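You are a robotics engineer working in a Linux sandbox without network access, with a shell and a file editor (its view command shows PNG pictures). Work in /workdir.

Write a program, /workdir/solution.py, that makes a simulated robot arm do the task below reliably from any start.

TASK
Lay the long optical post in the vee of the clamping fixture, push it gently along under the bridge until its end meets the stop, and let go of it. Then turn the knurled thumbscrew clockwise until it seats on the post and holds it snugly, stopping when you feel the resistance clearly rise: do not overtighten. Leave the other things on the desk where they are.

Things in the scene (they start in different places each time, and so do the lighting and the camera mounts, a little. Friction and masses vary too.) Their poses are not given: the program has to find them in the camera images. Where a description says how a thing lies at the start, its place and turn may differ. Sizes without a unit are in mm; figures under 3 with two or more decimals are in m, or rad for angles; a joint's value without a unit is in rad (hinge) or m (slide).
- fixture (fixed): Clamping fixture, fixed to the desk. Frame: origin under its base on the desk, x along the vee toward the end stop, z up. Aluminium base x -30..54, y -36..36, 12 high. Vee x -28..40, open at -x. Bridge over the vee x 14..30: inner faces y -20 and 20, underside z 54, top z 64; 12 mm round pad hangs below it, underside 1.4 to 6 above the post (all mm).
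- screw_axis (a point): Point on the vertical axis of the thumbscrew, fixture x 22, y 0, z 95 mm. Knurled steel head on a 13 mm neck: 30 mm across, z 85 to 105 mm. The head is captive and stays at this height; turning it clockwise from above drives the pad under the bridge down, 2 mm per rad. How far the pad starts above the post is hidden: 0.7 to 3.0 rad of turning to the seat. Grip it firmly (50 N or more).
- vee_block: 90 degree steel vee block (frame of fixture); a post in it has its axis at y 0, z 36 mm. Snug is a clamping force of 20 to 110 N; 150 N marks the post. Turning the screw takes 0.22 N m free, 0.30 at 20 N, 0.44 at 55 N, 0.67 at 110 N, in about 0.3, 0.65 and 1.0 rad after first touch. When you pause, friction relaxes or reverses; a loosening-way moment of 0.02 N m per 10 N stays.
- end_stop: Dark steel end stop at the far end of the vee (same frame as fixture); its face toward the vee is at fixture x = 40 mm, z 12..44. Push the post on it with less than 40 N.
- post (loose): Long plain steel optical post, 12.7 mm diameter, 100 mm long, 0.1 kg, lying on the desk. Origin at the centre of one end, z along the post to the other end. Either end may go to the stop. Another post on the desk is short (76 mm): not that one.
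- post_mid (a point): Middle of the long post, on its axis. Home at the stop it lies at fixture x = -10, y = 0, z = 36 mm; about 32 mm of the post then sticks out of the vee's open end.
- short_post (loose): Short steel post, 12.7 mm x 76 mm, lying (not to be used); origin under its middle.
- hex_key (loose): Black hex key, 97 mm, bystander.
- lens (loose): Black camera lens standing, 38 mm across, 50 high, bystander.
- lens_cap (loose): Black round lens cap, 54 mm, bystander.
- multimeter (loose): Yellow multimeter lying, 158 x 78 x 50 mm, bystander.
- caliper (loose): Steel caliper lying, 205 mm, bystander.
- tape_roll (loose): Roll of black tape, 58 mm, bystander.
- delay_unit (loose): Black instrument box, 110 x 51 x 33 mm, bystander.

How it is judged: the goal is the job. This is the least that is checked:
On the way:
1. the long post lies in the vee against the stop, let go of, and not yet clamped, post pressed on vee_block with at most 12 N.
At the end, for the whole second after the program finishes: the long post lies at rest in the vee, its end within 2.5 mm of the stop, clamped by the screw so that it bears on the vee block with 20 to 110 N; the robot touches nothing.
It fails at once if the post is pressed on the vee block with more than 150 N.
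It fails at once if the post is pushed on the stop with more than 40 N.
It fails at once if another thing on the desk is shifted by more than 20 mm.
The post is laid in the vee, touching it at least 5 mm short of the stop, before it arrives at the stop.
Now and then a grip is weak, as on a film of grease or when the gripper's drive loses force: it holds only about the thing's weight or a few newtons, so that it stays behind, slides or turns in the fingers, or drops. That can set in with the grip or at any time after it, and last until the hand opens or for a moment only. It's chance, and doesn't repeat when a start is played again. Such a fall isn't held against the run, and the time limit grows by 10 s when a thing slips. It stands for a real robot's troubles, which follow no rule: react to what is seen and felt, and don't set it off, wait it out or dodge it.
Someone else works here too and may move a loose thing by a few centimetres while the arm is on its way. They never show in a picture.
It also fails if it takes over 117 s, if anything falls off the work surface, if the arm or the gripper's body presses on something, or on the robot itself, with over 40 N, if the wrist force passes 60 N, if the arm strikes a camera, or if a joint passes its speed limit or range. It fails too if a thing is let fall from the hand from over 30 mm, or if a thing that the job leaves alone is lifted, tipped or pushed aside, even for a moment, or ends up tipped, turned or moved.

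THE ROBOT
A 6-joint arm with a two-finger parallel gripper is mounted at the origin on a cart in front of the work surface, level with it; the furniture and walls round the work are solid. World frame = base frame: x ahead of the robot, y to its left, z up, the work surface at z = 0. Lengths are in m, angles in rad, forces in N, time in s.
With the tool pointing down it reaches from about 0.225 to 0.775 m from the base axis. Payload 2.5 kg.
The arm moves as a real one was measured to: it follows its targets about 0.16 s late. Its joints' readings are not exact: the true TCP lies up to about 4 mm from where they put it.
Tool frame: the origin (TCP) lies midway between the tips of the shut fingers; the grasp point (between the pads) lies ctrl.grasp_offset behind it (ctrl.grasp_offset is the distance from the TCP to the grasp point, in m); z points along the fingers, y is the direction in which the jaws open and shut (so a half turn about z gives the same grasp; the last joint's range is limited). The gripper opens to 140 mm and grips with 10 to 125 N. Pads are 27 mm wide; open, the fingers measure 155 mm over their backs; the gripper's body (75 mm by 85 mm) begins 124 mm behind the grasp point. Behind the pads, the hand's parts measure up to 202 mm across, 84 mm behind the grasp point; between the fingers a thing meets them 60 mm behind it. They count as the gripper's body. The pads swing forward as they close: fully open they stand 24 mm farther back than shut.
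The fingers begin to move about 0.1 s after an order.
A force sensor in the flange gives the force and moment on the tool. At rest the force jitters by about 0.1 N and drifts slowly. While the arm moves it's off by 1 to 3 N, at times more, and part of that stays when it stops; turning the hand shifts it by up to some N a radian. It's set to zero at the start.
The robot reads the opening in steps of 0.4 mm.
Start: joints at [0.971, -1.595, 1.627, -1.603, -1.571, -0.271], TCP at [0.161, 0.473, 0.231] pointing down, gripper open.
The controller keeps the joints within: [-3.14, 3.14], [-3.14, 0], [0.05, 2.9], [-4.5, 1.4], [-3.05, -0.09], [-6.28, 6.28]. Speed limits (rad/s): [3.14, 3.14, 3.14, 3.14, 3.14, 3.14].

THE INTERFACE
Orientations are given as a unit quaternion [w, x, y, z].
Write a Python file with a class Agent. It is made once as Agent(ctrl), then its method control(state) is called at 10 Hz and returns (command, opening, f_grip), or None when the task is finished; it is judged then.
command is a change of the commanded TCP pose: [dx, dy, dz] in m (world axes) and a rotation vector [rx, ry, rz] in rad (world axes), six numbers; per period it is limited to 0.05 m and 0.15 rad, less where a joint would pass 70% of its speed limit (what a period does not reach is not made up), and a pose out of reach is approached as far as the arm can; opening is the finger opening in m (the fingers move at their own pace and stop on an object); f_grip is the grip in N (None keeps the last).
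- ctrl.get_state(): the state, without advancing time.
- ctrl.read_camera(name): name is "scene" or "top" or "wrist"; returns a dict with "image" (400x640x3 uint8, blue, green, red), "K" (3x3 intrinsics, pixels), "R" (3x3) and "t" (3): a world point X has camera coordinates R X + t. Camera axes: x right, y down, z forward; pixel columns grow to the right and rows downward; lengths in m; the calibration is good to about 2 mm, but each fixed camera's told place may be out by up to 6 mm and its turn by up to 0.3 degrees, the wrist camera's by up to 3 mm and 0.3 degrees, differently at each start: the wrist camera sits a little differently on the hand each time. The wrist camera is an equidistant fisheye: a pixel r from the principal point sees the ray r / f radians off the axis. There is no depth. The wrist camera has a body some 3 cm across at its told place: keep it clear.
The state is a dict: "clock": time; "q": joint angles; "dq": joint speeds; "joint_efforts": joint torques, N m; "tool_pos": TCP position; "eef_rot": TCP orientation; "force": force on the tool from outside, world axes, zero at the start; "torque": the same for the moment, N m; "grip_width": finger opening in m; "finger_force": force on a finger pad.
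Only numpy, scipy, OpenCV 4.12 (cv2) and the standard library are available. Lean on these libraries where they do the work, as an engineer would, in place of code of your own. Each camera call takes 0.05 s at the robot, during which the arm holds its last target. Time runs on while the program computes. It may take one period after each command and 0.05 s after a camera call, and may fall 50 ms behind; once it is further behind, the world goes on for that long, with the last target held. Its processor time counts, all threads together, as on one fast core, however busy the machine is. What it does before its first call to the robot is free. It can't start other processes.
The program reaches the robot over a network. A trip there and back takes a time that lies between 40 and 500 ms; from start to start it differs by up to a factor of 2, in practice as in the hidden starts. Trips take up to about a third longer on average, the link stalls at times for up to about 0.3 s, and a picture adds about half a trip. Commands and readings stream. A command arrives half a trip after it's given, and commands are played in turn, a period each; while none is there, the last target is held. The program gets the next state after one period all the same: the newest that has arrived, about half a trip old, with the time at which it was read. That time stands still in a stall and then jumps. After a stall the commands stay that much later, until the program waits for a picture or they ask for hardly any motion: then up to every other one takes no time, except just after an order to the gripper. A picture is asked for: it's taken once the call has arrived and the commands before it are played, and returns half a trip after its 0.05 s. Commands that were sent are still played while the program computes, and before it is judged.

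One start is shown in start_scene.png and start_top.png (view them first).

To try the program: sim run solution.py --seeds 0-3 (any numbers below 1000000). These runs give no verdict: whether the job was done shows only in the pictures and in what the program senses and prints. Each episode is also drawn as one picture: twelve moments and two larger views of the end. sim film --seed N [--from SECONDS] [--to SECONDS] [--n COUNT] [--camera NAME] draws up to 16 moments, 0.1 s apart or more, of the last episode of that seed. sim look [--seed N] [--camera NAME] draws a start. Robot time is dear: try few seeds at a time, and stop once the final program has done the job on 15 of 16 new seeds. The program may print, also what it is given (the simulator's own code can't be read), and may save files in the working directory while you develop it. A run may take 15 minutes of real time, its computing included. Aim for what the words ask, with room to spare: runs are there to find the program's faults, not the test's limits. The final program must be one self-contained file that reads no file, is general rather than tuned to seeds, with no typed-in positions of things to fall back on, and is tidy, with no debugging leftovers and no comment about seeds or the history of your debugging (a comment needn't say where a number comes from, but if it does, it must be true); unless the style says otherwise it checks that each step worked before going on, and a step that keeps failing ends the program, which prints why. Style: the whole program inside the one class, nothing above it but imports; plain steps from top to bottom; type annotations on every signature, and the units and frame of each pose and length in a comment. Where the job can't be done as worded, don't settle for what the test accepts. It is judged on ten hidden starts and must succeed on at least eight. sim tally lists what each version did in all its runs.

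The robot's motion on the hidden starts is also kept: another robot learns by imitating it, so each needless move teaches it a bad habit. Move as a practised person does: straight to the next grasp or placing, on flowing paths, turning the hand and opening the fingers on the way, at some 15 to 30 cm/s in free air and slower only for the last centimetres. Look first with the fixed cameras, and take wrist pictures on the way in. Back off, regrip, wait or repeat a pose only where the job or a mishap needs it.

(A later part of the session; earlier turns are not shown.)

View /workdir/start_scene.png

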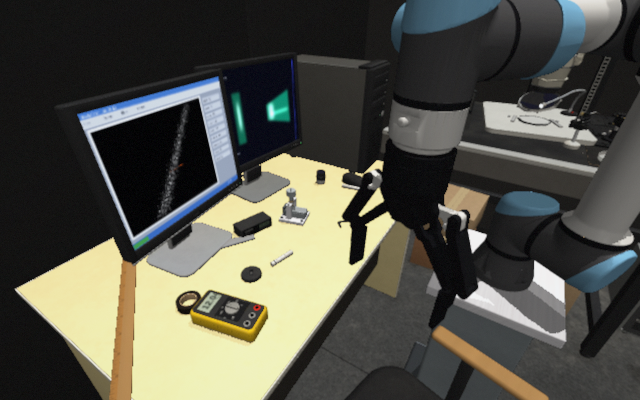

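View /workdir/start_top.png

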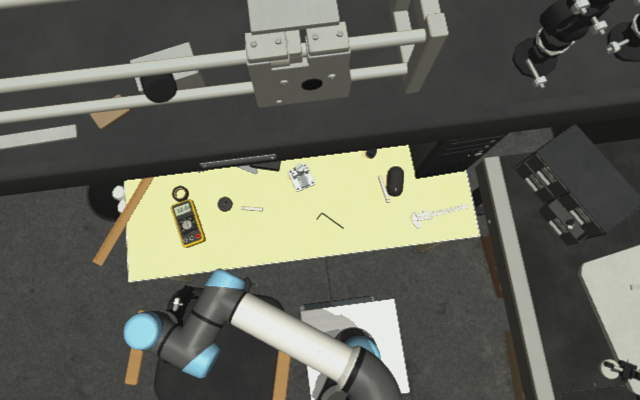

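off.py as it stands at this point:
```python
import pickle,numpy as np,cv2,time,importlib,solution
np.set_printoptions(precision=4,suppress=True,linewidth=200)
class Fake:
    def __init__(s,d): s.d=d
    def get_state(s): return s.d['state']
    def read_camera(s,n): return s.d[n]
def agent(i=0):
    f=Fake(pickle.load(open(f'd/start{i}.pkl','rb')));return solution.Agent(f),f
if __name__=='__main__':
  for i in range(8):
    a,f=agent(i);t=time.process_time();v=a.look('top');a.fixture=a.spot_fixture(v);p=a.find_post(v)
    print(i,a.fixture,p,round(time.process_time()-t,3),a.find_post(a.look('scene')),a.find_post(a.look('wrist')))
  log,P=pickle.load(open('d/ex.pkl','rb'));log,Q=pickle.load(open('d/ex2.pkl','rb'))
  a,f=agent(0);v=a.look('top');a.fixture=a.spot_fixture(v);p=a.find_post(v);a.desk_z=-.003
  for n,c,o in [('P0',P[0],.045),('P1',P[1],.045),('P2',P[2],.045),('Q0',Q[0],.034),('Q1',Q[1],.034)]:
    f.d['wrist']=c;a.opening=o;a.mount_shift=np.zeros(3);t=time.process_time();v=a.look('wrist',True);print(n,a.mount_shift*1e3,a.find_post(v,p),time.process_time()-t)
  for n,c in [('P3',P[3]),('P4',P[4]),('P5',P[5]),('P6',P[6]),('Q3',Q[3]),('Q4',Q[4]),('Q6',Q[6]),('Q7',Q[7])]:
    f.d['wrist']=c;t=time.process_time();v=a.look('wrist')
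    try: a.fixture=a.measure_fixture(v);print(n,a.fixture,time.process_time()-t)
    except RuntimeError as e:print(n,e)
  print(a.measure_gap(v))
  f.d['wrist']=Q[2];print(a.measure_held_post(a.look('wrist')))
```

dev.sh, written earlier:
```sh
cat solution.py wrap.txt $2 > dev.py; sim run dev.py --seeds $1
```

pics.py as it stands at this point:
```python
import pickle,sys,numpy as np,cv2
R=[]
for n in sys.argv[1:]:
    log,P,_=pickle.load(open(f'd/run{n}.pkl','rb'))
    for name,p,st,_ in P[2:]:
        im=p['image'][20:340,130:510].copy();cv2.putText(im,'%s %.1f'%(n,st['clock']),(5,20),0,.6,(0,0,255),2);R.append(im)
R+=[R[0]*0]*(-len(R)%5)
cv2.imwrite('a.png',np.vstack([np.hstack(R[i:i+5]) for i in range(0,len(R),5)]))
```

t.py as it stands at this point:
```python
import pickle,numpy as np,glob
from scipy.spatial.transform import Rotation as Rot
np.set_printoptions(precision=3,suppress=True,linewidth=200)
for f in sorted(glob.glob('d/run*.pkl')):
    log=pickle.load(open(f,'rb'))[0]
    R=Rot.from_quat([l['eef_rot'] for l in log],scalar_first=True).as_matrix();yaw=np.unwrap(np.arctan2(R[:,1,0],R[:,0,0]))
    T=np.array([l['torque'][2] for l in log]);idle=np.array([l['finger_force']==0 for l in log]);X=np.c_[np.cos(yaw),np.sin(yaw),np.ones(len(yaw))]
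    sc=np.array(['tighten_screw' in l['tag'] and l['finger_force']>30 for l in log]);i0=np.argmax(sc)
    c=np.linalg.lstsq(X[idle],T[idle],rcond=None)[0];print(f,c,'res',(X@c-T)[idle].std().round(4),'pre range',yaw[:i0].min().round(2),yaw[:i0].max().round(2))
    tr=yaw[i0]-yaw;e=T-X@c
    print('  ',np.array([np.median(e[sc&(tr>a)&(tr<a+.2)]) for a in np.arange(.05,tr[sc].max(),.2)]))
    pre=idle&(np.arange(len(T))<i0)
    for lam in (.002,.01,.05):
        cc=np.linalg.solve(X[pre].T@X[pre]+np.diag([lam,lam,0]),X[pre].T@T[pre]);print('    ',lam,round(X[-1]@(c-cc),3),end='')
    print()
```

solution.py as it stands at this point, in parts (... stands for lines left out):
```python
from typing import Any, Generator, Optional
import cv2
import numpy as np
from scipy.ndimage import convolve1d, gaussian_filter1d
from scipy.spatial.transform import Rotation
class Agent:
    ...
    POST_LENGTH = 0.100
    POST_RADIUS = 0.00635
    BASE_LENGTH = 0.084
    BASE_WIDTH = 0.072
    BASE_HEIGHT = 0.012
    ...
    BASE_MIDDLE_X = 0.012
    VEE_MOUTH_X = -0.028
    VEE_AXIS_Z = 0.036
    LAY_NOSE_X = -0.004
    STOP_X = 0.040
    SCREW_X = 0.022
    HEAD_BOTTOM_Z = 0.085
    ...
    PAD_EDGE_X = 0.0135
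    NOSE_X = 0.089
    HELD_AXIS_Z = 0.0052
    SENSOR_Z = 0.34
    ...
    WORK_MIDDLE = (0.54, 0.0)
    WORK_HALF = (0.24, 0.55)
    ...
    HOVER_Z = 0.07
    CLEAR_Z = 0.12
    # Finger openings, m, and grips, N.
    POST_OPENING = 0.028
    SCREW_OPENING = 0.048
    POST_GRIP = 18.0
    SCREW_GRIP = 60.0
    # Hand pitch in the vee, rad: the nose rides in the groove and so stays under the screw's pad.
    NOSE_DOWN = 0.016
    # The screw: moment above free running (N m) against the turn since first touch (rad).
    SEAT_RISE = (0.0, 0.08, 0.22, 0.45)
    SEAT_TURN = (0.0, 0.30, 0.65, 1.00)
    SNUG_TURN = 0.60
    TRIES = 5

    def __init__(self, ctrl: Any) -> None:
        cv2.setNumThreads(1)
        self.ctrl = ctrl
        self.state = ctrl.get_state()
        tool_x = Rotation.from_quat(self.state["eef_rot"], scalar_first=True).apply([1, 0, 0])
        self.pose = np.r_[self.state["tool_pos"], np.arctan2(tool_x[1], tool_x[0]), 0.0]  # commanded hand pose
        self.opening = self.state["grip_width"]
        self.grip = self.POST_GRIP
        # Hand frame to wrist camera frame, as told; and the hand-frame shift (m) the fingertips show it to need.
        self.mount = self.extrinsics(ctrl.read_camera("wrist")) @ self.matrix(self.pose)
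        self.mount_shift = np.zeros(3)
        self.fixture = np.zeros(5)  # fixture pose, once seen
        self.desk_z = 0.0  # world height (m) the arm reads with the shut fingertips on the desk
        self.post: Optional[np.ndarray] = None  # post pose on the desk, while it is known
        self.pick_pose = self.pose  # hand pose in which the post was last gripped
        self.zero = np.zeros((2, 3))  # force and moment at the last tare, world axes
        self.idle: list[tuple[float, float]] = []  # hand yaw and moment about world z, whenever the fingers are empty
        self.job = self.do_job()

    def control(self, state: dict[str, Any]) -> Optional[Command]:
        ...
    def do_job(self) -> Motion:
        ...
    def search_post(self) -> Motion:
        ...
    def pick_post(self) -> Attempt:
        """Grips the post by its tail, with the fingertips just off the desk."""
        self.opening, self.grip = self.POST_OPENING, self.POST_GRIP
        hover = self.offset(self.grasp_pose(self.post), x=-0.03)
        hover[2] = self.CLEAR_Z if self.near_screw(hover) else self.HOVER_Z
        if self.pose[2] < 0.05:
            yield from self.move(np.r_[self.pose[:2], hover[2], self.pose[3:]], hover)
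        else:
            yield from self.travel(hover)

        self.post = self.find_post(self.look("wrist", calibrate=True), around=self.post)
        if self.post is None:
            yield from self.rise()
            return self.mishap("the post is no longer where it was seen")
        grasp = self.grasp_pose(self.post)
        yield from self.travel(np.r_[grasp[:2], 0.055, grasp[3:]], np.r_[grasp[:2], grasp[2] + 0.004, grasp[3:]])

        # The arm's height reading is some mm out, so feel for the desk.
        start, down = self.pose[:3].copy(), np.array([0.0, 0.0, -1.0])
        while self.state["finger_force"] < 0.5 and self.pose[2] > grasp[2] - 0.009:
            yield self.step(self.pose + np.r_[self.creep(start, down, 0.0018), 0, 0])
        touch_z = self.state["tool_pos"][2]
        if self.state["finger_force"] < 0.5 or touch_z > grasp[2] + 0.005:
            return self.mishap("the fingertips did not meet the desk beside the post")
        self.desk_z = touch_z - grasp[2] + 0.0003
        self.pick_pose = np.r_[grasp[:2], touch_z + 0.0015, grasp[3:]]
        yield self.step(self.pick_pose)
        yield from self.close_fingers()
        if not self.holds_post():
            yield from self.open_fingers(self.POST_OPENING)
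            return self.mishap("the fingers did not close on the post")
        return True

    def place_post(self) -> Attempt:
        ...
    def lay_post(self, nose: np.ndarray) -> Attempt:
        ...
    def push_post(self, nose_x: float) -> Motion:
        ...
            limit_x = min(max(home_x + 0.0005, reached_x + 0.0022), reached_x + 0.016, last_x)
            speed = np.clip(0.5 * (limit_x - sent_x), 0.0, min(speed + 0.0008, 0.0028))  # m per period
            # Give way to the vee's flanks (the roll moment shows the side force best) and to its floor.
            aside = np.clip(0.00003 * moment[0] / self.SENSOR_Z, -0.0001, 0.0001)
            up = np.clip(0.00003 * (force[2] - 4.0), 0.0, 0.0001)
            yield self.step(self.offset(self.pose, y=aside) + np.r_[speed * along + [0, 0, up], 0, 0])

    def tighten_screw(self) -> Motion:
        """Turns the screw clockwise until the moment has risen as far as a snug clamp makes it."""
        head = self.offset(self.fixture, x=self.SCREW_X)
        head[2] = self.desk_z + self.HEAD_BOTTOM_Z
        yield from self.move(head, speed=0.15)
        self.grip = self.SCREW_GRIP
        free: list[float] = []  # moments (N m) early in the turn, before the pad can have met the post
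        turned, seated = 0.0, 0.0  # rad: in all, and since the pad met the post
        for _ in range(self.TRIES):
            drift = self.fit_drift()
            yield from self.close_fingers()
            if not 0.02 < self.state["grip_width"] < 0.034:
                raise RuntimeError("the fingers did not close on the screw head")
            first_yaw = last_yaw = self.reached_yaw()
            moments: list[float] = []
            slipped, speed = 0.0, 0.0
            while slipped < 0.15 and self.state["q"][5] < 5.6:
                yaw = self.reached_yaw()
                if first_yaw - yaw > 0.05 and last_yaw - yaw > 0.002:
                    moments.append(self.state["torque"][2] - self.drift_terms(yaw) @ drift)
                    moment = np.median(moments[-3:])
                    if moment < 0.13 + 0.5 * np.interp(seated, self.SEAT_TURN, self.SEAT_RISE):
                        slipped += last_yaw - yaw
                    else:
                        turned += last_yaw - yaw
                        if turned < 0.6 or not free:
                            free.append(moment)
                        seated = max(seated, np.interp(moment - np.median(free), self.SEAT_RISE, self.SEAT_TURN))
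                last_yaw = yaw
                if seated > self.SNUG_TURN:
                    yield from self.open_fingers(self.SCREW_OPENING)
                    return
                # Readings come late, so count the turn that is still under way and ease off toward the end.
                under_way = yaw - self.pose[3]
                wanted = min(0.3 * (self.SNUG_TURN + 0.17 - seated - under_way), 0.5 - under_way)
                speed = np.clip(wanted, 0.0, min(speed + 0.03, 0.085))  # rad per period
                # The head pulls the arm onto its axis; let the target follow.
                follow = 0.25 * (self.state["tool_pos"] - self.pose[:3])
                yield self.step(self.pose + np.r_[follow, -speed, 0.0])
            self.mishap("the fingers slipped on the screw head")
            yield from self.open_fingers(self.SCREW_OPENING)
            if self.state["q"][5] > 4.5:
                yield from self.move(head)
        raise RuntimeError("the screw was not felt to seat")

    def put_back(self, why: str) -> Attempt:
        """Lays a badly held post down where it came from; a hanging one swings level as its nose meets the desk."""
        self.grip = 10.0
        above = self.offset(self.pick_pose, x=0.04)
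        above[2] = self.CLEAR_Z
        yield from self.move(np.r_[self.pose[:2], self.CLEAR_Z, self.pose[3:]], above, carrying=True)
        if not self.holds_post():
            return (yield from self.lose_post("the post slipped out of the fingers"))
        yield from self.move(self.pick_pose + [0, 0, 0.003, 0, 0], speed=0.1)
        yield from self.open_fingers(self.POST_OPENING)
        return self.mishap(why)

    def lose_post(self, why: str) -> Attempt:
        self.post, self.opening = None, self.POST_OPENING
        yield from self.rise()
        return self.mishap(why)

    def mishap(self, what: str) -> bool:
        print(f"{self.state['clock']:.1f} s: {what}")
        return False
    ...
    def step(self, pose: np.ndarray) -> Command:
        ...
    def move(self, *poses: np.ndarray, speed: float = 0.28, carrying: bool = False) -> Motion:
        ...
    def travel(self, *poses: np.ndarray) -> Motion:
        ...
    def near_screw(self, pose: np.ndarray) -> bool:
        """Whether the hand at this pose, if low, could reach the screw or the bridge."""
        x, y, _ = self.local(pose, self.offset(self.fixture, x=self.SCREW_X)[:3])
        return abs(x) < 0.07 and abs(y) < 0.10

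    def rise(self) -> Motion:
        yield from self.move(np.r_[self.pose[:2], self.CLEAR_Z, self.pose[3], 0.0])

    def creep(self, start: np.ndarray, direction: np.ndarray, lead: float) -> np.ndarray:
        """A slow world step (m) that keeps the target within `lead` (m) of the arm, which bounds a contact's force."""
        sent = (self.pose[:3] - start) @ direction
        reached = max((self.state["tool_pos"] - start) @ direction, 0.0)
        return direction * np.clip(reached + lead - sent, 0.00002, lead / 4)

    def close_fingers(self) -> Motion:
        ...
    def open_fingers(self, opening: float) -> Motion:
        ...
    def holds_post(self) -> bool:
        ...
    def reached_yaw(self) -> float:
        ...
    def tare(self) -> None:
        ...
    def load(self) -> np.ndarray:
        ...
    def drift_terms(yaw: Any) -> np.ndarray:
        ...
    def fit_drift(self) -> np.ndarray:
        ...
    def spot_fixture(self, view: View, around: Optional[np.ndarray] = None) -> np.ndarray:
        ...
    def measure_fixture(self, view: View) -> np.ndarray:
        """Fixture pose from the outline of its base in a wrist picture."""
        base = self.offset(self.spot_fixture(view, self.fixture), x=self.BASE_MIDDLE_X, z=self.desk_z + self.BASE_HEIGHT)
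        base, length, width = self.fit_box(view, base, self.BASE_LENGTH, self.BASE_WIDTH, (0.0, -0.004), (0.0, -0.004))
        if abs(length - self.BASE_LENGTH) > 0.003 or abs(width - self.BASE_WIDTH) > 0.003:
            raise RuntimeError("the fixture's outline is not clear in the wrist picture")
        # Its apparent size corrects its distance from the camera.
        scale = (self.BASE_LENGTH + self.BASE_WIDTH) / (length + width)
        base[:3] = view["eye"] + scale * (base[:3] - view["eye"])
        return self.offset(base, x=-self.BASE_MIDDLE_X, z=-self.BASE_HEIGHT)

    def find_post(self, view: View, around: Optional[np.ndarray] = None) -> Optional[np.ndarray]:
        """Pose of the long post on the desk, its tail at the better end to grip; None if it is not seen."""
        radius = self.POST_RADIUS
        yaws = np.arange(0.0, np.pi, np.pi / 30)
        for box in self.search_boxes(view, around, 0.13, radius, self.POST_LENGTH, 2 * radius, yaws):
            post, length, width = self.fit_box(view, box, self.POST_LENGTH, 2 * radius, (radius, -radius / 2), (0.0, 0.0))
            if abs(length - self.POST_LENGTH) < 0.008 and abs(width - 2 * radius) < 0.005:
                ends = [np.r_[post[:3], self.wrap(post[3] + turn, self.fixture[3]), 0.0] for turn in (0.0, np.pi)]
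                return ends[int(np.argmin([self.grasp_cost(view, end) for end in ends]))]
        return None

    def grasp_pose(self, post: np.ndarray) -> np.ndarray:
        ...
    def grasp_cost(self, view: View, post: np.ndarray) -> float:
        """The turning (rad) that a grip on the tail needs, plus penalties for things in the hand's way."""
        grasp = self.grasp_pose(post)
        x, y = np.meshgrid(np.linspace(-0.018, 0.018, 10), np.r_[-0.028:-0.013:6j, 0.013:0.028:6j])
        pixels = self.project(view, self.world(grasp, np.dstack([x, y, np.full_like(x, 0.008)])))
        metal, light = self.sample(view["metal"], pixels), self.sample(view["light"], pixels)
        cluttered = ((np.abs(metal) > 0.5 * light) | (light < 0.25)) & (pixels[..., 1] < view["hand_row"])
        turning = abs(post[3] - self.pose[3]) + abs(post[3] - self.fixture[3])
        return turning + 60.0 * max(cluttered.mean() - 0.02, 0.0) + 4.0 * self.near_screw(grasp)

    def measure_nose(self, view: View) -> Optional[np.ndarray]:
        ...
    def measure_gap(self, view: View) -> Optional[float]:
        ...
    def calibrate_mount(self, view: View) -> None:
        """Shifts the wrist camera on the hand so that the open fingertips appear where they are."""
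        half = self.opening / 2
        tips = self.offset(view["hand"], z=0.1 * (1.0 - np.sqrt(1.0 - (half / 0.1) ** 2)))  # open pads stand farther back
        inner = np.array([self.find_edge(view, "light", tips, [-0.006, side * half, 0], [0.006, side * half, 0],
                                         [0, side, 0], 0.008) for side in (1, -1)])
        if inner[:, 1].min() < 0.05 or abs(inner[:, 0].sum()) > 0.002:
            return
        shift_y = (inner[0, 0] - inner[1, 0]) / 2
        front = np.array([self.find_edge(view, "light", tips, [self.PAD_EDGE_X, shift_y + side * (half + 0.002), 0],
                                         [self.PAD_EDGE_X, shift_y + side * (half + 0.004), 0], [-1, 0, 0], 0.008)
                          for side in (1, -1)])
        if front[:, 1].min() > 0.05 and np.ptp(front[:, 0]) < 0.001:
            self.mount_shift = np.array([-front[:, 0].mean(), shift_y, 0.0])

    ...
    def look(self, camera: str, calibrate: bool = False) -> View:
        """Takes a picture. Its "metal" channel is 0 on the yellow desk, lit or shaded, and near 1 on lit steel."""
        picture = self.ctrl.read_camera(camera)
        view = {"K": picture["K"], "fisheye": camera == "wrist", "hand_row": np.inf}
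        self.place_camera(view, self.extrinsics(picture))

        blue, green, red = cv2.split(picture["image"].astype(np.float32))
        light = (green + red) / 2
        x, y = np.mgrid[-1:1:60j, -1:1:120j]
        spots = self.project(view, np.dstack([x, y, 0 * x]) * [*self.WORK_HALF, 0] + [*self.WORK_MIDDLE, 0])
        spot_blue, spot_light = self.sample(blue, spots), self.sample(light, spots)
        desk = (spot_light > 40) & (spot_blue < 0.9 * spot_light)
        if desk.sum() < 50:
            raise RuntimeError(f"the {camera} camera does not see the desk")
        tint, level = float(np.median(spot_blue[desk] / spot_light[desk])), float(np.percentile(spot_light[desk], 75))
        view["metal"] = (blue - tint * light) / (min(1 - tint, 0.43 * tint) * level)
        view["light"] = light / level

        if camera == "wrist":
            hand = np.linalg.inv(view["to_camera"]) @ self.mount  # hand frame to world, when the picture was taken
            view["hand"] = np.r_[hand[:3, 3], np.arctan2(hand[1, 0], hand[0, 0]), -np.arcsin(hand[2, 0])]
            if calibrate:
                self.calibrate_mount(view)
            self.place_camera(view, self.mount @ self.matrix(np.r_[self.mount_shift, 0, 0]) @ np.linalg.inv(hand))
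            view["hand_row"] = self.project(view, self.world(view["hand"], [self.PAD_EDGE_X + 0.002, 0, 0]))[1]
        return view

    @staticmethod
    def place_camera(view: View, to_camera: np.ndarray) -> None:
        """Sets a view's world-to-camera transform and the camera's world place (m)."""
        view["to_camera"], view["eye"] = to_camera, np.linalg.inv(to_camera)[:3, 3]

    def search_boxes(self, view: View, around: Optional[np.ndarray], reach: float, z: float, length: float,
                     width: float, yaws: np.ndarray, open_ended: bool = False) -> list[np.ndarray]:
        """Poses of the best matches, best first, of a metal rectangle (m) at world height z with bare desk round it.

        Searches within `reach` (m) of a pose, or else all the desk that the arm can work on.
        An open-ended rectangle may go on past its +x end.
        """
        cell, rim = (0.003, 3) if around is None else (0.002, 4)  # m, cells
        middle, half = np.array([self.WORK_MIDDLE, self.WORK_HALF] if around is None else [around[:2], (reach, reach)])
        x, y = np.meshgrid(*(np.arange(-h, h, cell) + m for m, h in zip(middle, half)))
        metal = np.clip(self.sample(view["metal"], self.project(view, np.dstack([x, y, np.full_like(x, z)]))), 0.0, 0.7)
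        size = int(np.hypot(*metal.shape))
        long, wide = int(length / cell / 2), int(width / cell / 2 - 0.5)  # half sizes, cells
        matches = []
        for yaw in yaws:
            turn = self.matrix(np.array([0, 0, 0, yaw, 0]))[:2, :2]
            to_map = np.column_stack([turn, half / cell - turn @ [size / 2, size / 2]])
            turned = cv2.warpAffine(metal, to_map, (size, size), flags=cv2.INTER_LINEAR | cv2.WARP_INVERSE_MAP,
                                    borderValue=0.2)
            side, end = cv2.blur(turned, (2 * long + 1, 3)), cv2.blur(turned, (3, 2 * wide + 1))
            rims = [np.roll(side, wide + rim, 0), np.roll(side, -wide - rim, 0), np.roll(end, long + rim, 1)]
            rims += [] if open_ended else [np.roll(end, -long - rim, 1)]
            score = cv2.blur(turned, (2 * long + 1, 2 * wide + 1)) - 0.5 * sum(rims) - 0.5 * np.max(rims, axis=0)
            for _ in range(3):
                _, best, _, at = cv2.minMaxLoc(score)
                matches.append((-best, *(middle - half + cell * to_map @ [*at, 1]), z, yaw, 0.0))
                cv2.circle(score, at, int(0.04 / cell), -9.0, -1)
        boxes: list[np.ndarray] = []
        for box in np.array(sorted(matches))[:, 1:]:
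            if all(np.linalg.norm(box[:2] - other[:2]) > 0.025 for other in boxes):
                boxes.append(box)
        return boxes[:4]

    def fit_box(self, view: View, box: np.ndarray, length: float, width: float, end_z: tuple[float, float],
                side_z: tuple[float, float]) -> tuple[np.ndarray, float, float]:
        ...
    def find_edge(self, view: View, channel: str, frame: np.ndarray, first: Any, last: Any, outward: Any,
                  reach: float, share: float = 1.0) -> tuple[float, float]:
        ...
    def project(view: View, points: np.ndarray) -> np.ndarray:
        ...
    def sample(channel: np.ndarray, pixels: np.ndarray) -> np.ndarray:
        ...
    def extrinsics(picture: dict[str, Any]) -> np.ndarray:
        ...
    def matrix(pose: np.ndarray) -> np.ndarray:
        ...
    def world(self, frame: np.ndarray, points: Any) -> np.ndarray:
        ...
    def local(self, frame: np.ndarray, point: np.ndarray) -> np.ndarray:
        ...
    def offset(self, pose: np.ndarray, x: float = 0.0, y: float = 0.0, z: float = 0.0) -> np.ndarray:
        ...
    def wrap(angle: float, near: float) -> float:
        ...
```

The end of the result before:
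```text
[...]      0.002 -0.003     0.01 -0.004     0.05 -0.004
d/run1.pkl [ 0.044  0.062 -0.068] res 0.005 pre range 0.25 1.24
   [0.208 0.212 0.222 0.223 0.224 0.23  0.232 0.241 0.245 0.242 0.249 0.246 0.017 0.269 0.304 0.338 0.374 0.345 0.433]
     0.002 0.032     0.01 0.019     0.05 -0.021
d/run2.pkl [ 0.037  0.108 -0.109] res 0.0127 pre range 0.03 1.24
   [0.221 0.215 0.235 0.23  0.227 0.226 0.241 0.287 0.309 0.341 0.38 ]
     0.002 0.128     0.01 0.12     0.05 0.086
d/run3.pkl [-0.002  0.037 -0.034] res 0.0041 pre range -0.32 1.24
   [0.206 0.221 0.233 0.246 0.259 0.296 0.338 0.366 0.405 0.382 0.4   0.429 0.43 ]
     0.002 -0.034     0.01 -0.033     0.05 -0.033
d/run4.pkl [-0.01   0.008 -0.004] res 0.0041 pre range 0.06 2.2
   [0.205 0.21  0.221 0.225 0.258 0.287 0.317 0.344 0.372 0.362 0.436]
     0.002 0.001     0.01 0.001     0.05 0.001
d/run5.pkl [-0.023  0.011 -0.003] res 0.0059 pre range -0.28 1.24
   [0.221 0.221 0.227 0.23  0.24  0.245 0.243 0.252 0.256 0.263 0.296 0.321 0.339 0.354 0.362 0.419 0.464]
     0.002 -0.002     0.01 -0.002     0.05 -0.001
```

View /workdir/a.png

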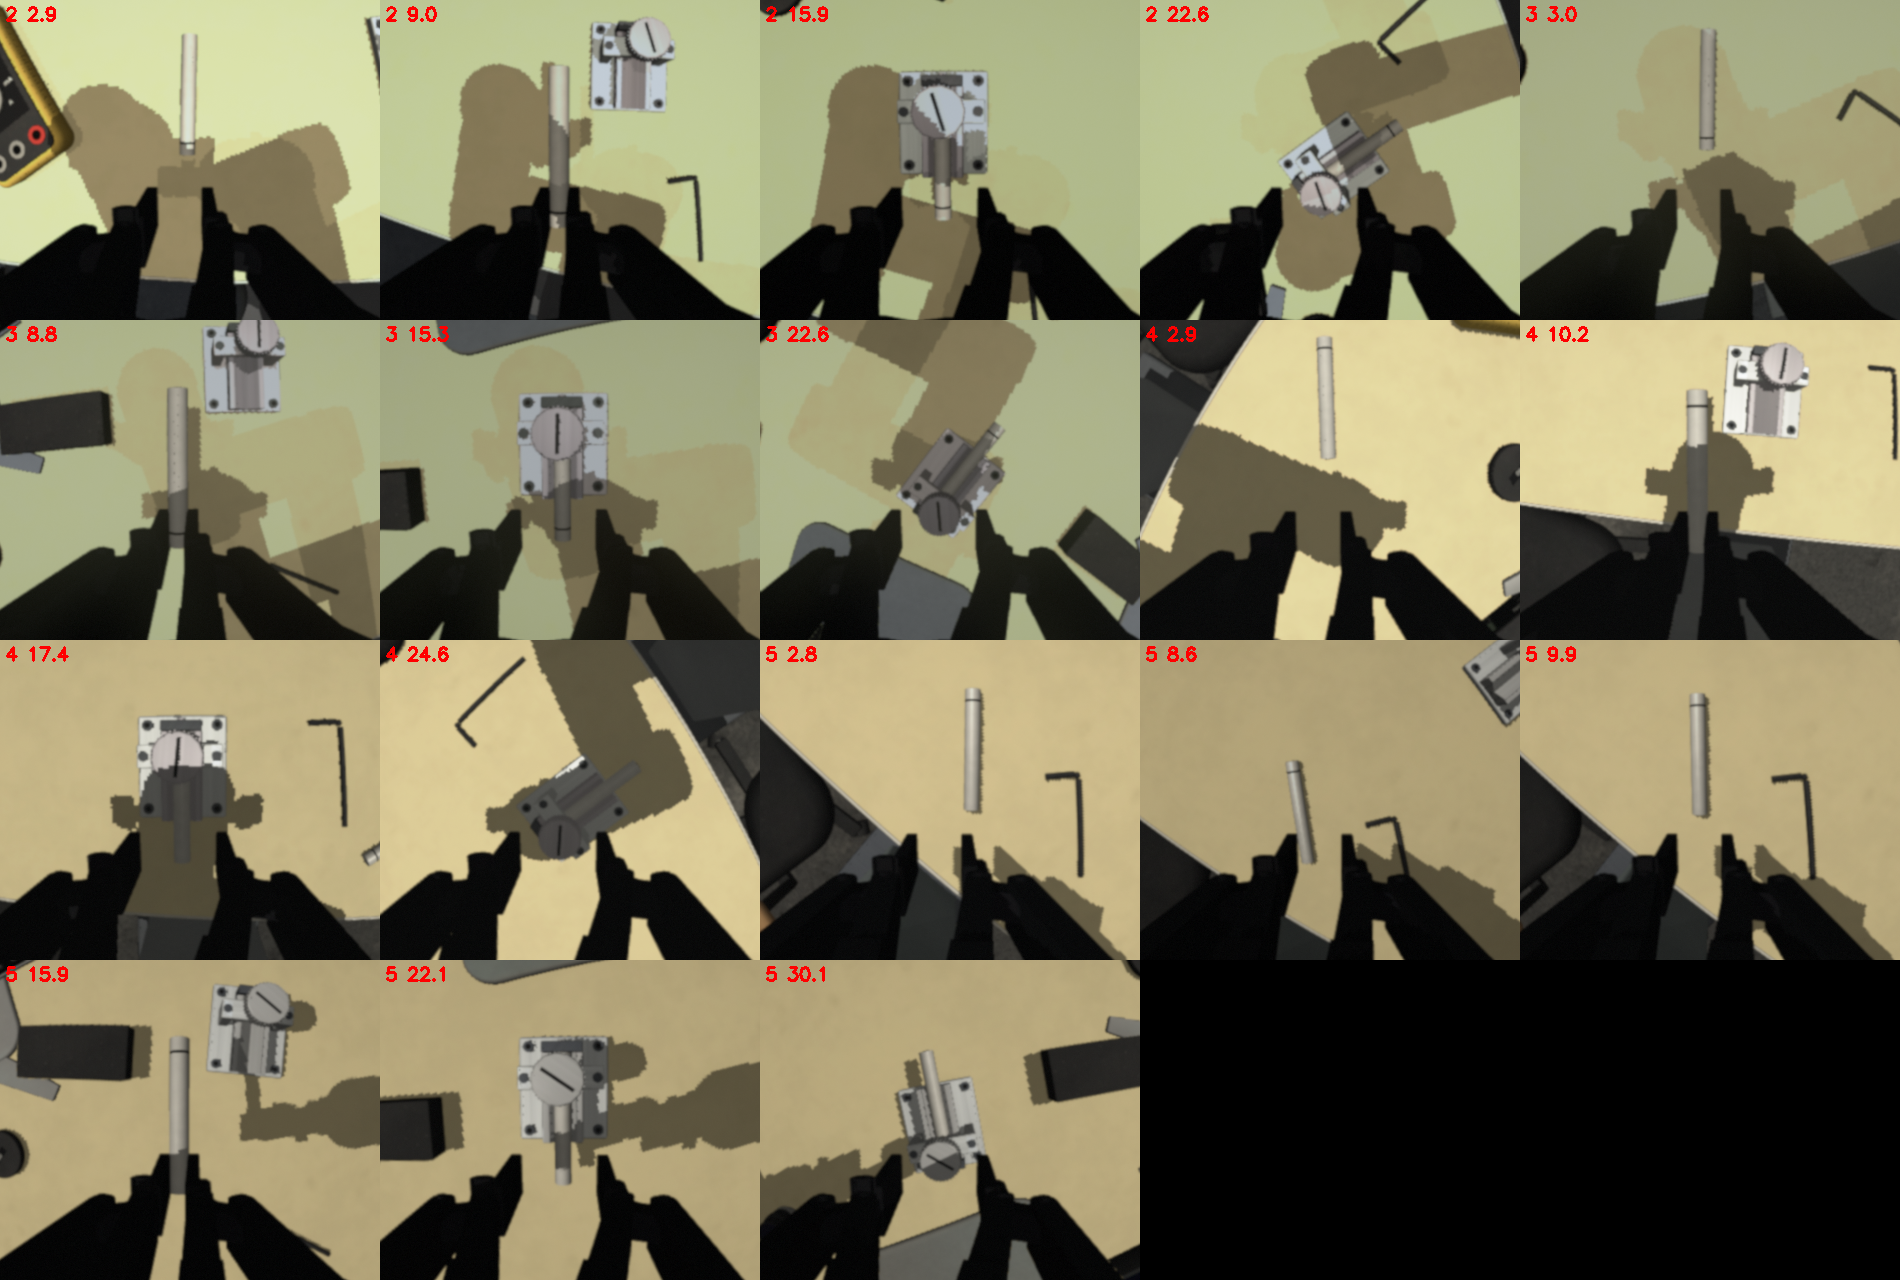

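```bash
cd /workdir; cat > plot.py <<'E'
import pickle,numpy as np,sys,cv2
from scipy.spatial.transform import Rotation as Rot
ims=[]
for n in sys.argv[1:]:
    log=pickle.load(open(f'd/run{n}.pkl','rb'))[0]
    R=Rot.from_quat([l['eef_rot'] for l in log],scalar_first=True).as_matrix();yaw=np.unwrap(np.arctan2(R[:,1,0],R[:,0,0]))
    T=np.array([l['torque'][2] for l in log]);idle=np.array([l['finger_force']==0 for l in log]);X=np.c_[np.cos(yaw),np.sin(yaw),np.ones(len(yaw))]
    sc=np.array(['tighten_screw' in l['tag'] and l['finger_force']>5 for l in log]);i0=np.argmax(sc)
    c=np.linalg.lstsq(X[idle],T[idle],rcond=None)[0];tr=yaw[i0]-yaw;e=T-X@c
    im=np.full((420,900,3),255,np.uint8);P=lambda a,b:(int(20+a*190),int(380-b*500))
    for y in np.arange(0,.75,.1):cv2.line(im,P(0,y),P(4.6,y),(220,220,220));cv2.putText(im,'%.1f'%y,P(-.1,y),0,.35,0)
    for x in np.arange(0,4.6,.5):cv2.line(im,P(x,0),P(x,.75),(220,220,220))
    for v,col in ((e,(0,0,255)),(np.array([l['dq'][5]*.2 for l in log]),(255,0,0)),(np.array([np.linalg.norm(l['torque'][:2])/34 for l in log]),(0,160,0))):
        p=np.array([P(a,b) for a,b in zip(tr[sc],v[sc])]);cv2.polylines(im,[p],False,col)
        for q in p:cv2.circle(im,q,2,col,-1)
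    cv2.putText(im,n,(60,30),0,.7,0);ims.append(im)
ims+=[ims[0]*0]*(len(ims)%2)
cv2.imwrite('a.png',np.vstack([np.hstack(ims[i:i+2]) for i in range(0,len(ims),2)]))
E
python3 plot.py 0 1 2 3 4 5
```

View /workdir/a.png

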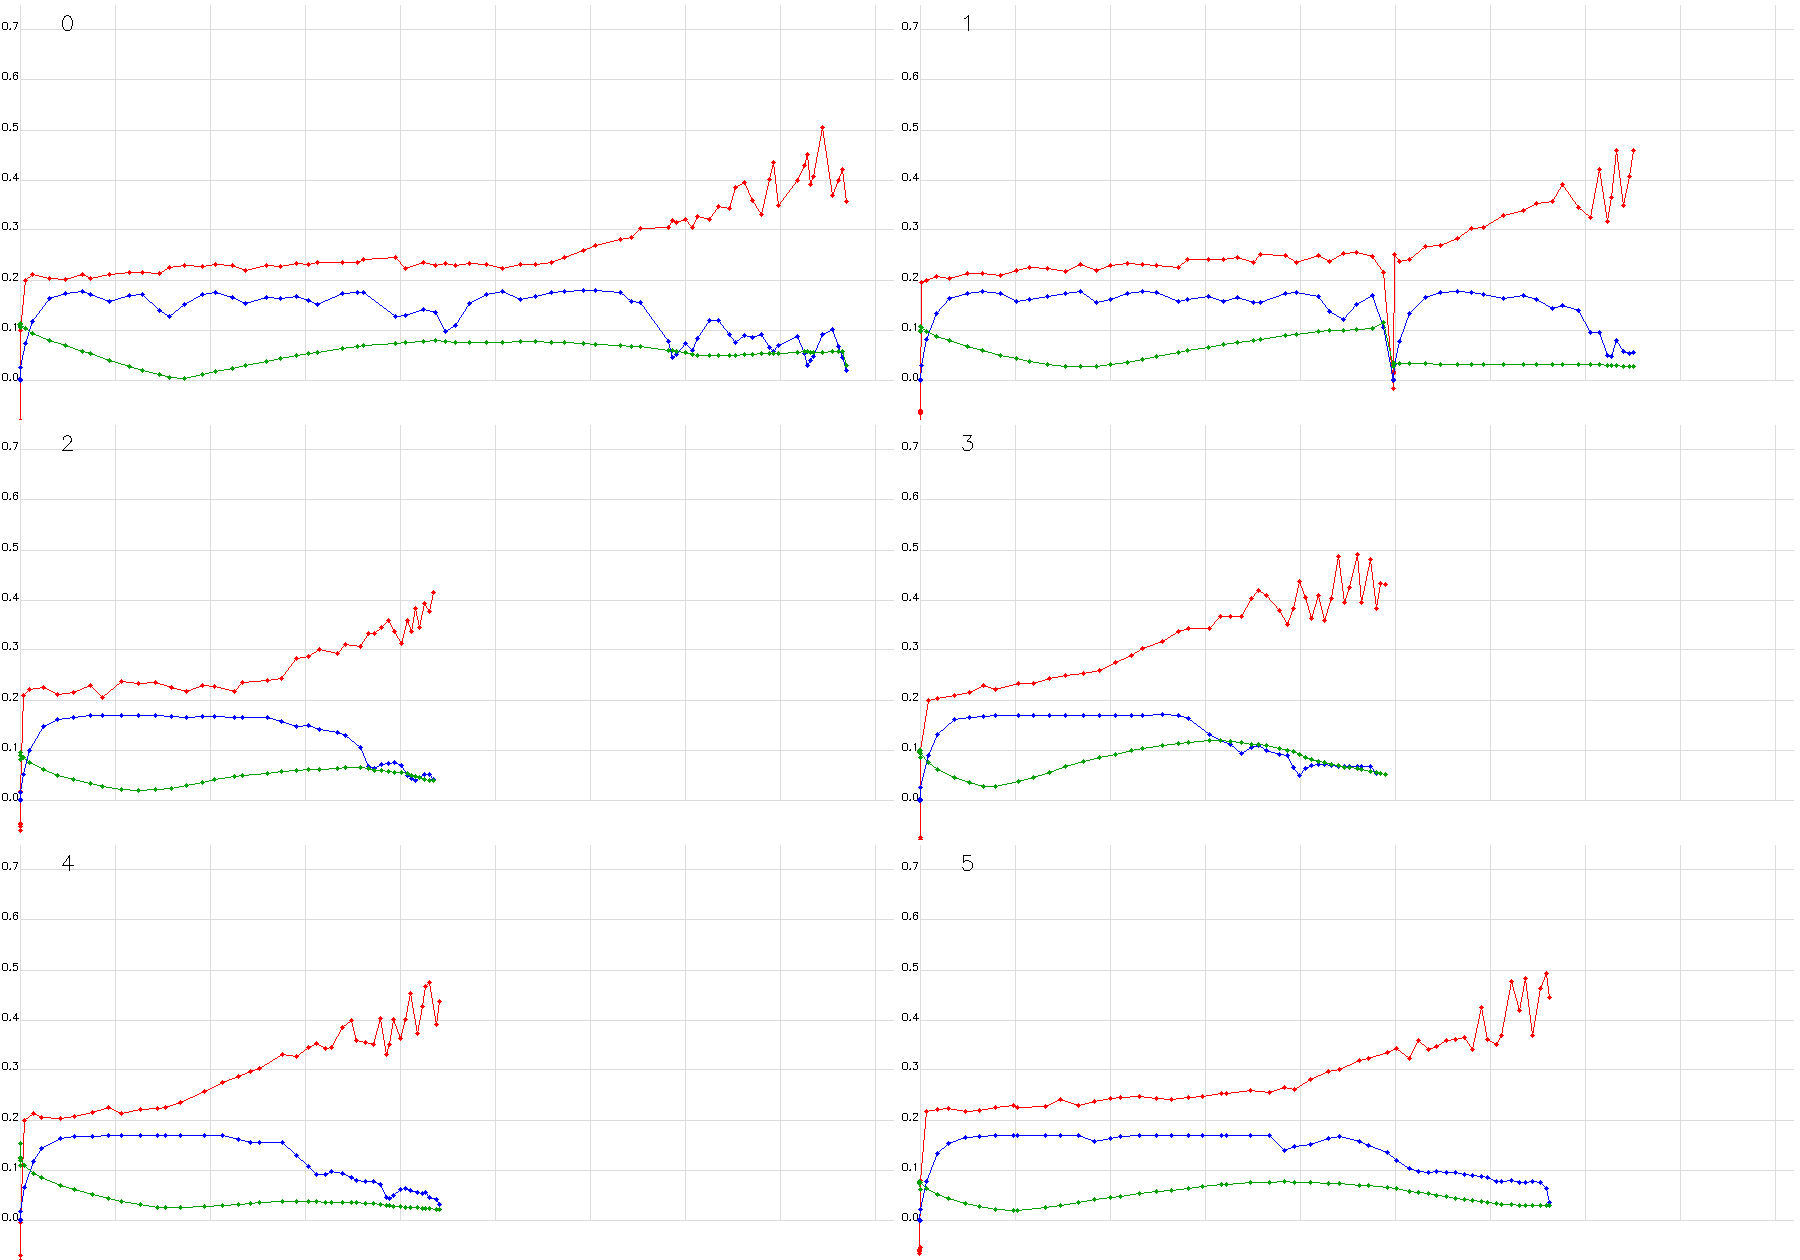

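```bash
cd /workdir; cat > exp1.txt <<'E'
Dev=Agent
class Agent(Dev):
    def open_fingers(s,o):
        if s.grip>50:
            d=s.fit_drift()
            def go(v,n,name):
                out=[]
                for i in range(n):
                    f=0.25*(s.state['tool_pos']-s.pose[:3])
                    yield s.step(s.pose+np.r_[f,-v,0]); out.append(s.state['torque'][2]-s.drift_terms(s.reached_yaw())@d)
                print(name,round(s.reached_yaw(),2),np.round(np.array(out)*100).astype(int).tolist())
            yield from go(0,25,'pause')
            yield from go(-.03,12,'back')
            yield from go(0,15,'pause')
            yield from go(.06,16,'fwd')
            yield from go(0,25,'pause')
            yield from go(-.06,35,'back')
            yield from go(0,5,'pause')
        yield from super().open_fingers(o)
E
sh dev.sh 3-3 exp1.txt | tail -12
```

```text
      17.2 gap 0.04
    pause -1.96 [35, 39, 39, 37, 37, 37, 37, 37, 37, 37, 36, 36, 36, 37, 36, 36, 36, 36, 36, 36, 37, 36, 36, 36, 36]
    back -1.75 [36, 36, 35, 32, 2, -4, -8, -1, -6, -11, -8, -4]
    pause -1.6 [-12, -5, -12, -9, -10, -10, -10, -10, -9, -10, -10, -10, -10, -10, -9]
    fwd -2.25 [-9, -10, -9, -6, 38, 34, 33, 37, 39, 39, 39, 49, 42, 42, 54, 40]
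    pause -2.56 [53, 44, 51, 54, 58, 47, 45, 46, 45, 44, 43, 44, 44, 43, 43, 43, 42, 42, 42, 42, 42, 42, 41, 42, 42]
    back -0.73 [42, 41, 42, 26, 2, 16, 10, -5, 8, 0, -10, 1, -9, -3, -11, -8, -9, -5, -11, -11, -9, -13, -12, -15, -16, -16, -16, -18, -18, -20, -21, -21, -22, -22, -23]
    pause -0.48 [-23, -23, -23, -22, -23]
    The post is at the stop and clamped snugly.
      37.1 run 233856 push Fx -9.9 Fz 5.0 free 0.208 last [-22.8 -23.8 -23.3 -23.5 -23.6 -22.5 -23.2 -22.8 -23.  -23.1 -23.5   0.3] drifterr 0.007 side 14.0 {'turned': 1.88, 'seated': 0.62, 'moment': 0.42}
seed 3 drawn, picture: /workdir/pics/film_17_3.png
1 run
```

```bash
cd /workdir; cat > t.py <<'E'
import pickle,numpy as np,glob,cv2
from off import *
from scipy.spatial.transform import Rotation as Rot
np.set_printoptions(precision=2,suppress=True,linewidth=200)
def load(f):
    log,P,s0=pickle.load(open(f,'rb'));fk=Fake(dict(state=s0,wrist=P[0][1]));return log,P,solution.Agent(fk),fk
def slot(a,v,z):
    top=a.offset(a.fixture,x=.022);top[2]=z
    for _ in range(2):
        x,y=np.mgrid[-.02:.02:81j,-.02:.02:81j]
        L=a.sample(v['light'],a.project(v,a.world(top,np.dstack([x,y,0*x]))))
        d=1-L/cv2.morphologyEx(L,cv2.MORPH_CLOSE,cv2.getStructuringElement(2,(11,11)))
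        w=np.clip(d-.25,0,.2)*(np.hypot(x,y)<.0135)
        top=a.offset(top,np.average(x,weights=w),np.average(y,weights=w))
    return top
if __name__=='__main__':
 for f in sorted(glob.glob('d/run*.pkl'))[:]:
    log,P,a,fk=load(f)
    L=[l for l in log if 'tighten_screw' in l['tag'] and l['finger_force']>50][:45]
    if 'run1.' in f: L=L[:30]
    R=Rot.from_quat([l['eef_rot'] for l in L],scalar_first=True).as_matrix();yaw=np.unwrap(np.arctan2(R[:,1,0],R[:,0,0]))
    name,p,st,m=[q for q in P if q[3]['opening']>.04 and q[0]=='wrist' and q[2] is not None and q[2]['clock']<L[0]['clock']][-1]
    fk.d['wrist']=p;a.fixture=m['fixture'];a.desk_z=float(m['desk_z']);a.opening=.048;a.mount_shift=m['mount_shift'];v=a.look('wrist',True);a.fixture=a.measure_fixture(v)
    fx=a.offset(a.fixture,x=.022);M=a.matrix(fx)[:2,:2]
    z=np.array([l['tool_pos'][:2]+np.array([-l['torque'][1],l['torque'][0]])/.34/25000 for l in L]);z=(z-fx[:2])@M;z=z[:,0]+1j*z[:,1]
    c=np.linalg.lstsq(np.c_[np.ones(len(z)),-np.exp(1j*(yaw-fx[3]))],z,rcond=None)[0]*1e3
    print(f,'axis',c[0].round(2),'ecc',c[1].round(2),'slot',a.local(fx,slot(a,v,a.desk_z+.105)[:3])[:2]*1e3,a.local(fx,slot(a,v,a.fixture[2]+.105)[:3])[:2]*1e3,'dz %.1f'%((a.fixture[2]-a.desk_z)*1e3))
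E
python3 t.py
```

```text
d/run0.pkl axis (0.19-1.15j) ecc (1.13+0.04j) slot [ 0.52 -0.78] [ 0.51 -0.77] dz -0.3
d/run1.pkl axis (0.29-1.07j) ecc (1.28-0.02j) slot [ 0.49 -0.58] [ 0.44 -0.45] dz -1.5
d/run2.pkl axis (0.53-0.98j) ecc (1.3+0.03j) slot [ 0.87 -0.52] [ 0.81 -0.38] dz -2.9
d/run233856.pkl axis (0.2-1.08j) ecc (1.08+0.02j) slot [ 0.89 -0.76] [ 0.88 -0.75] dz -0.1
d/run3.pkl axis (1.49-0.83j) ecc (2.24+0.09j) slot [ 0.78 -0.54] [ 0.66 -0.29] dz -4.7
d/run4.pkl axis (0.19-1.1j) ecc (1.06+0.02j) slot [ 0.89 -0.77] [ 0.88 -0.75] dz -0.2
d/run5.pkl axis (0.55-0.29j) ecc (1.24+0.1j) slot [ 0.57 -0.22] [ 0.51 -0.15] dz -1.5
```

```bash
cd /workdir; cat > ed.py <<'E'
s=open('solution.py').read()
def rep(a,b):
    global s
    assert s.count(a)>=1,a
    s=s.replace(a,b)
def block(a,b,new):
    global s
    i=s.index(a);j=s.index(b,i);s=s[:i]+new+s[j:]
def save(): open('solution.py','w').write(s)
E
python3 - <<'E'
from ed import *
block("    def tighten_screw","    def put_back",'''    def tighten_screw(self) -> Motion:
        """Turns the screw clockwise until the resistance has clearly risen."""
        head = self.offset(self.fixture, x=self.SCREW_X, z=self.HEAD_BOTTOM_Z)
        yield from self.move(head, speed=0.2)
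        yield from self.settle()
        self.grip = self.SCREW_GRIP
        turns, moments = [0.0], [self.FREE_MOMENT]  # the screw's turn so far (rad) and what it took (N m)
        seated = 0.0  # turn since the pad met the post, rad
        for _ in range(self.TRIES):
            drift = self.fit_drift()
            yield from self.close_fingers()
            if not 0.02 < self.state["grip_width"] < 0.034:
                raise RuntimeError("the fingers did not close on the screw head")
            first_yaw = last_yaw = self.reached_yaw()
            slipped, speed = 0.0, 0.0
            while slipped < 0.15 and self.state["q"][5] < 5.6:
                yaw = self.reached_yaw()
                moment = self.state["torque"][2] - self.drift_terms(yaw) @ drift
                if first_yaw - yaw > 0.04 and last_yaw - yaw > 0.005:
                    if moment < 0.65 * np.median(moments[-5:]):
                        slipped += last_yaw - yaw
                    else:
                        turns.append(turns[-1] + last_yaw - yaw)
                        moments.append(moment)
                        seated = self.turn_since_touch(np.array(turns), np.array(moments))
                last_yaw = yaw
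                if seated > self.SNUG_TURN or np.median(moments[-3:]) > self.SNUG_MOMENT:
                    yield from self.open_fingers(self.SCREW_OPENING)
                    return
                # Readings come late, so count the turn that is still under way.
                under_way = yaw - self.pose[3]
                wanted = min(0.5 * (self.SNUG_TURN + 0.08 - seated - under_way), 0.48 - under_way)
                speed = np.clip(wanted, 0.0, min(speed + 0.025, 0.075))  # rad per period
                # The head pulls the arm onto its axis; let the target follow.
                follow = 0.4 * (self.state["tool_pos"] - self.pose[:3])
                yield self.step(self.pose + np.r_[follow, -speed, 0.0])
            self.mishap("the fingers slipped on the screw head")
            yield from self.open_fingers(self.SCREW_OPENING)
            if self.state["q"][5] > 4.5:
                yield from self.move(head)
                yield from self.settle()
        raise RuntimeError("the screw was not felt to seat")

    @staticmethod
    def turn_since_touch(turns: np.ndarray, moments: np.ndarray) -> float:
        """Turn (rad) since the kink at which the moment began to climb; 0 if there is no clear kink."""
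        recent = turns > max(turns[-1] - 1.6, 0.0)
        turns, moments = turns[recent] - turns[-1], moments[recent]
        best_error, best_turn = np.inf, 0.0
        for kink in np.arange(-0.1, turns[0] + 0.35, -0.02):
            # A nearly level line, plus a ramp from the kink on.
            terms = np.column_stack([np.ones_like(turns), turns, np.maximum(turns - kink, 0.0)])
            terms, values = np.vstack([terms, [0.0, 0.25, 0.0]]), np.r_[moments, 0.0]
            fit = np.linalg.lstsq(terms, values, rcond=None)[0]
            error = np.linalg.norm(terms @ fit - values)
            if error < best_error:
                best_error, best_turn = error, -kink if min(fit[2], fit[1] + fit[2]) > 0.09 else 0.0
        return best_turn

''')
block("    # The screw: moment","    TRIES",'''    # The screw runs free at FREE_MOMENT. It is snug SNUG_TURN (rad) after the pad meets the post,
    # or at SNUG_MOMENT (N m) if that comes first.
    FREE_MOMENT = 0.22
    SNUG_MOMENT = 0.44
    SNUG_TURN = 0.66
''')
rep("    def creep(",'''    def settle(self) -> Motion:
        """Lets the arm catch up with its target, as the fingers shut faster than it does."""
        for _ in range(2):
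            yield self.step(self.pose)

    def creep(''')
rep("grasp[2] + 0.004, grasp[3:]","grasp[2] + 0.0015, grasp[3:]")
rep("down, 0.0018)","down, 0.0014)")
block("        # Its apparent size corrects","    def find_post",'''        # Its apparent size gives its distance, and so shows how high the camera really sits on the hand.
        scale = (self.BASE_LENGTH + self.BASE_WIDTH) / (length + width)
        base[:3] = view["eye"] + scale * (base[:3] - view["eye"])
        sight = self.local(view["hand"], view["eye"]) - [self.PAD_EDGE_X, 0.0, 0.0]  # from the fingertips, hand frame
        shift = sight * (self.desk_z + self.BASE_HEIGHT - base[2]) / sight[2]
        self.shift_camera(view, shift)
        base[:3] += self.world(view["hand"], shift) - view["hand"][:3]
        return self.offset(base, x=-self.BASE_MIDDLE_X, z=-self.BASE_HEIGHT)

''')
rep("self.mount_shift = np.array([-front[:, 0].mean(), shift_y, 0.0])","self.shift_camera(view, np.array([front[:, 0].mean(), -shift_y, 0.0]))")
block("            if calibrate:\n","            view[\"hand_row\"]",'''            self.shift_camera(view, np.zeros(3))
            if calibrate:
                self.calibrate_mount(view)
''')
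rep("    def search_boxes",'''    def shift_camera(self, view: View, shift: np.ndarray) -> None:
        """Corrects the wrist camera's place by `shift` (hand frame, m), in this view and all later ones."""
        self.mount_shift = self.mount_shift + shift
        self.place_camera(view, self.mount @ np.linalg.inv(self.matrix(self.offset(view["hand"], *self.mount_shift))))

    def search_boxes''')
rep("as told; and the hand-frame shift (m) the fingertips show it to need.","as told; and how far the camera is seen to sit from there (hand frame, m).")
save()
E
cat > t3.py <<'E'
import pickle,numpy as np,glob,sys
from solution import Agent as A
from scipy.spatial.transform import Rotation as Rot
np.set_printoptions(precision=2,suppress=True,linewidth=250)
for f in sorted(glob.glob('d/run?.pkl')):
    log=pickle.load(open(f,'rb'))[0]
    R=Rot.from_quat([l['eef_rot'] for l in log],scalar_first=True).as_matrix();yaw=np.unwrap(np.arctan2(R[:,1,0],R[:,0,0]))
    T=np.array([l['torque'][2] for l in log]);idle=np.array([l['finger_force']==0 for l in log]);X=np.c_[np.cos(yaw),np.sin(yaw),np.ones(len(yaw))]
    sc=np.array(['tighten_screw' in l['tag'] and l['finger_force']>30 for l in log]);i0=np.argmax(sc);pre=idle&(np.arange(len(T))<i0)
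    c=np.linalg.solve(X[pre].T@X[pre]+np.diag([.05,.05,0]),X[pre].T@T[pre]);tr=yaw[i0]-yaw;e=T-X@c
    k=sc&(tr>.05)&(e>.1)&(np.r_[0,np.diff(tr)]>.005);tr=tr[k];e=e[k]
    print(f,' '.join('%.2f:%.2f'%(tr[i-1],s) for i in range(2,len(tr)) for s in [A.turn_since_touch(tr[:i],e[:i])] if 0<s<1))
E
python3 t3.py
```

```text
d/run0.pkl 2.86:0.18 2.97:0.28 3.03:0.30 3.16:0.48 3.22:0.54 3.26:0.54 3.41:0.72 3.43:0.74 3.45:0.76 3.51:0.82 3.54:0.86 3.57:0.88 3.63:0.94 3.68:0.98 4.15:0.10 4.23:0.12
d/run1.pkl 0.57:0.12 2.66:0.10 2.74:0.18 2.83:0.26 2.90:0.34 2.97:0.42 3.07:0.52 3.18:0.64 3.25:0.70 3.33:0.80 3.38:0.84 3.46:0.94
d/run2.pkl 0.53:0.10 0.63:0.20 0.71:0.28 1.30:0.18 1.45:0.10 1.52:0.24 1.58:0.32 1.67:0.46 1.71:0.52 1.79:0.66 1.84:0.70 1.87:0.74 1.90:0.76 1.94:0.80 1.97:0.84 2.01:0.88 2.04:0.94 2.06:0.98 2.08:0.98
d/run3.pkl 1.03:0.10 1.11:0.18 1.17:0.24 1.28:0.36 1.36:0.44 1.41:0.48 1.52:0.64 1.58:0.68 1.63:0.76 1.69:0.86 1.74:0.86 1.78:0.86 1.82:0.92 2.30:0.14 2.37:0.12
d/run4.pkl 0.97:0.22 1.07:0.30 1.15:0.40 1.21:0.46 1.26:0.50 1.38:0.62 1.46:0.72 1.52:0.78 1.56:0.82 1.61:0.88 1.64:0.94 1.70:0.96 1.75:0.98 2.06:0.10 2.13:0.12 2.15:0.14 2.19:0.24
d/run5.pkl 0.74:0.10 2.06:0.10 2.15:0.18 2.21:0.26 2.31:0.42 2.36:0.46 2.46:0.58 2.51:0.64 2.58:0.74 2.62:0.78 2.68:0.84 2.72:0.90 3.11:0.10 3.16:0.12 3.18:0.14 3.22:0.20 3.27:0.24 3.30:0.26
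```

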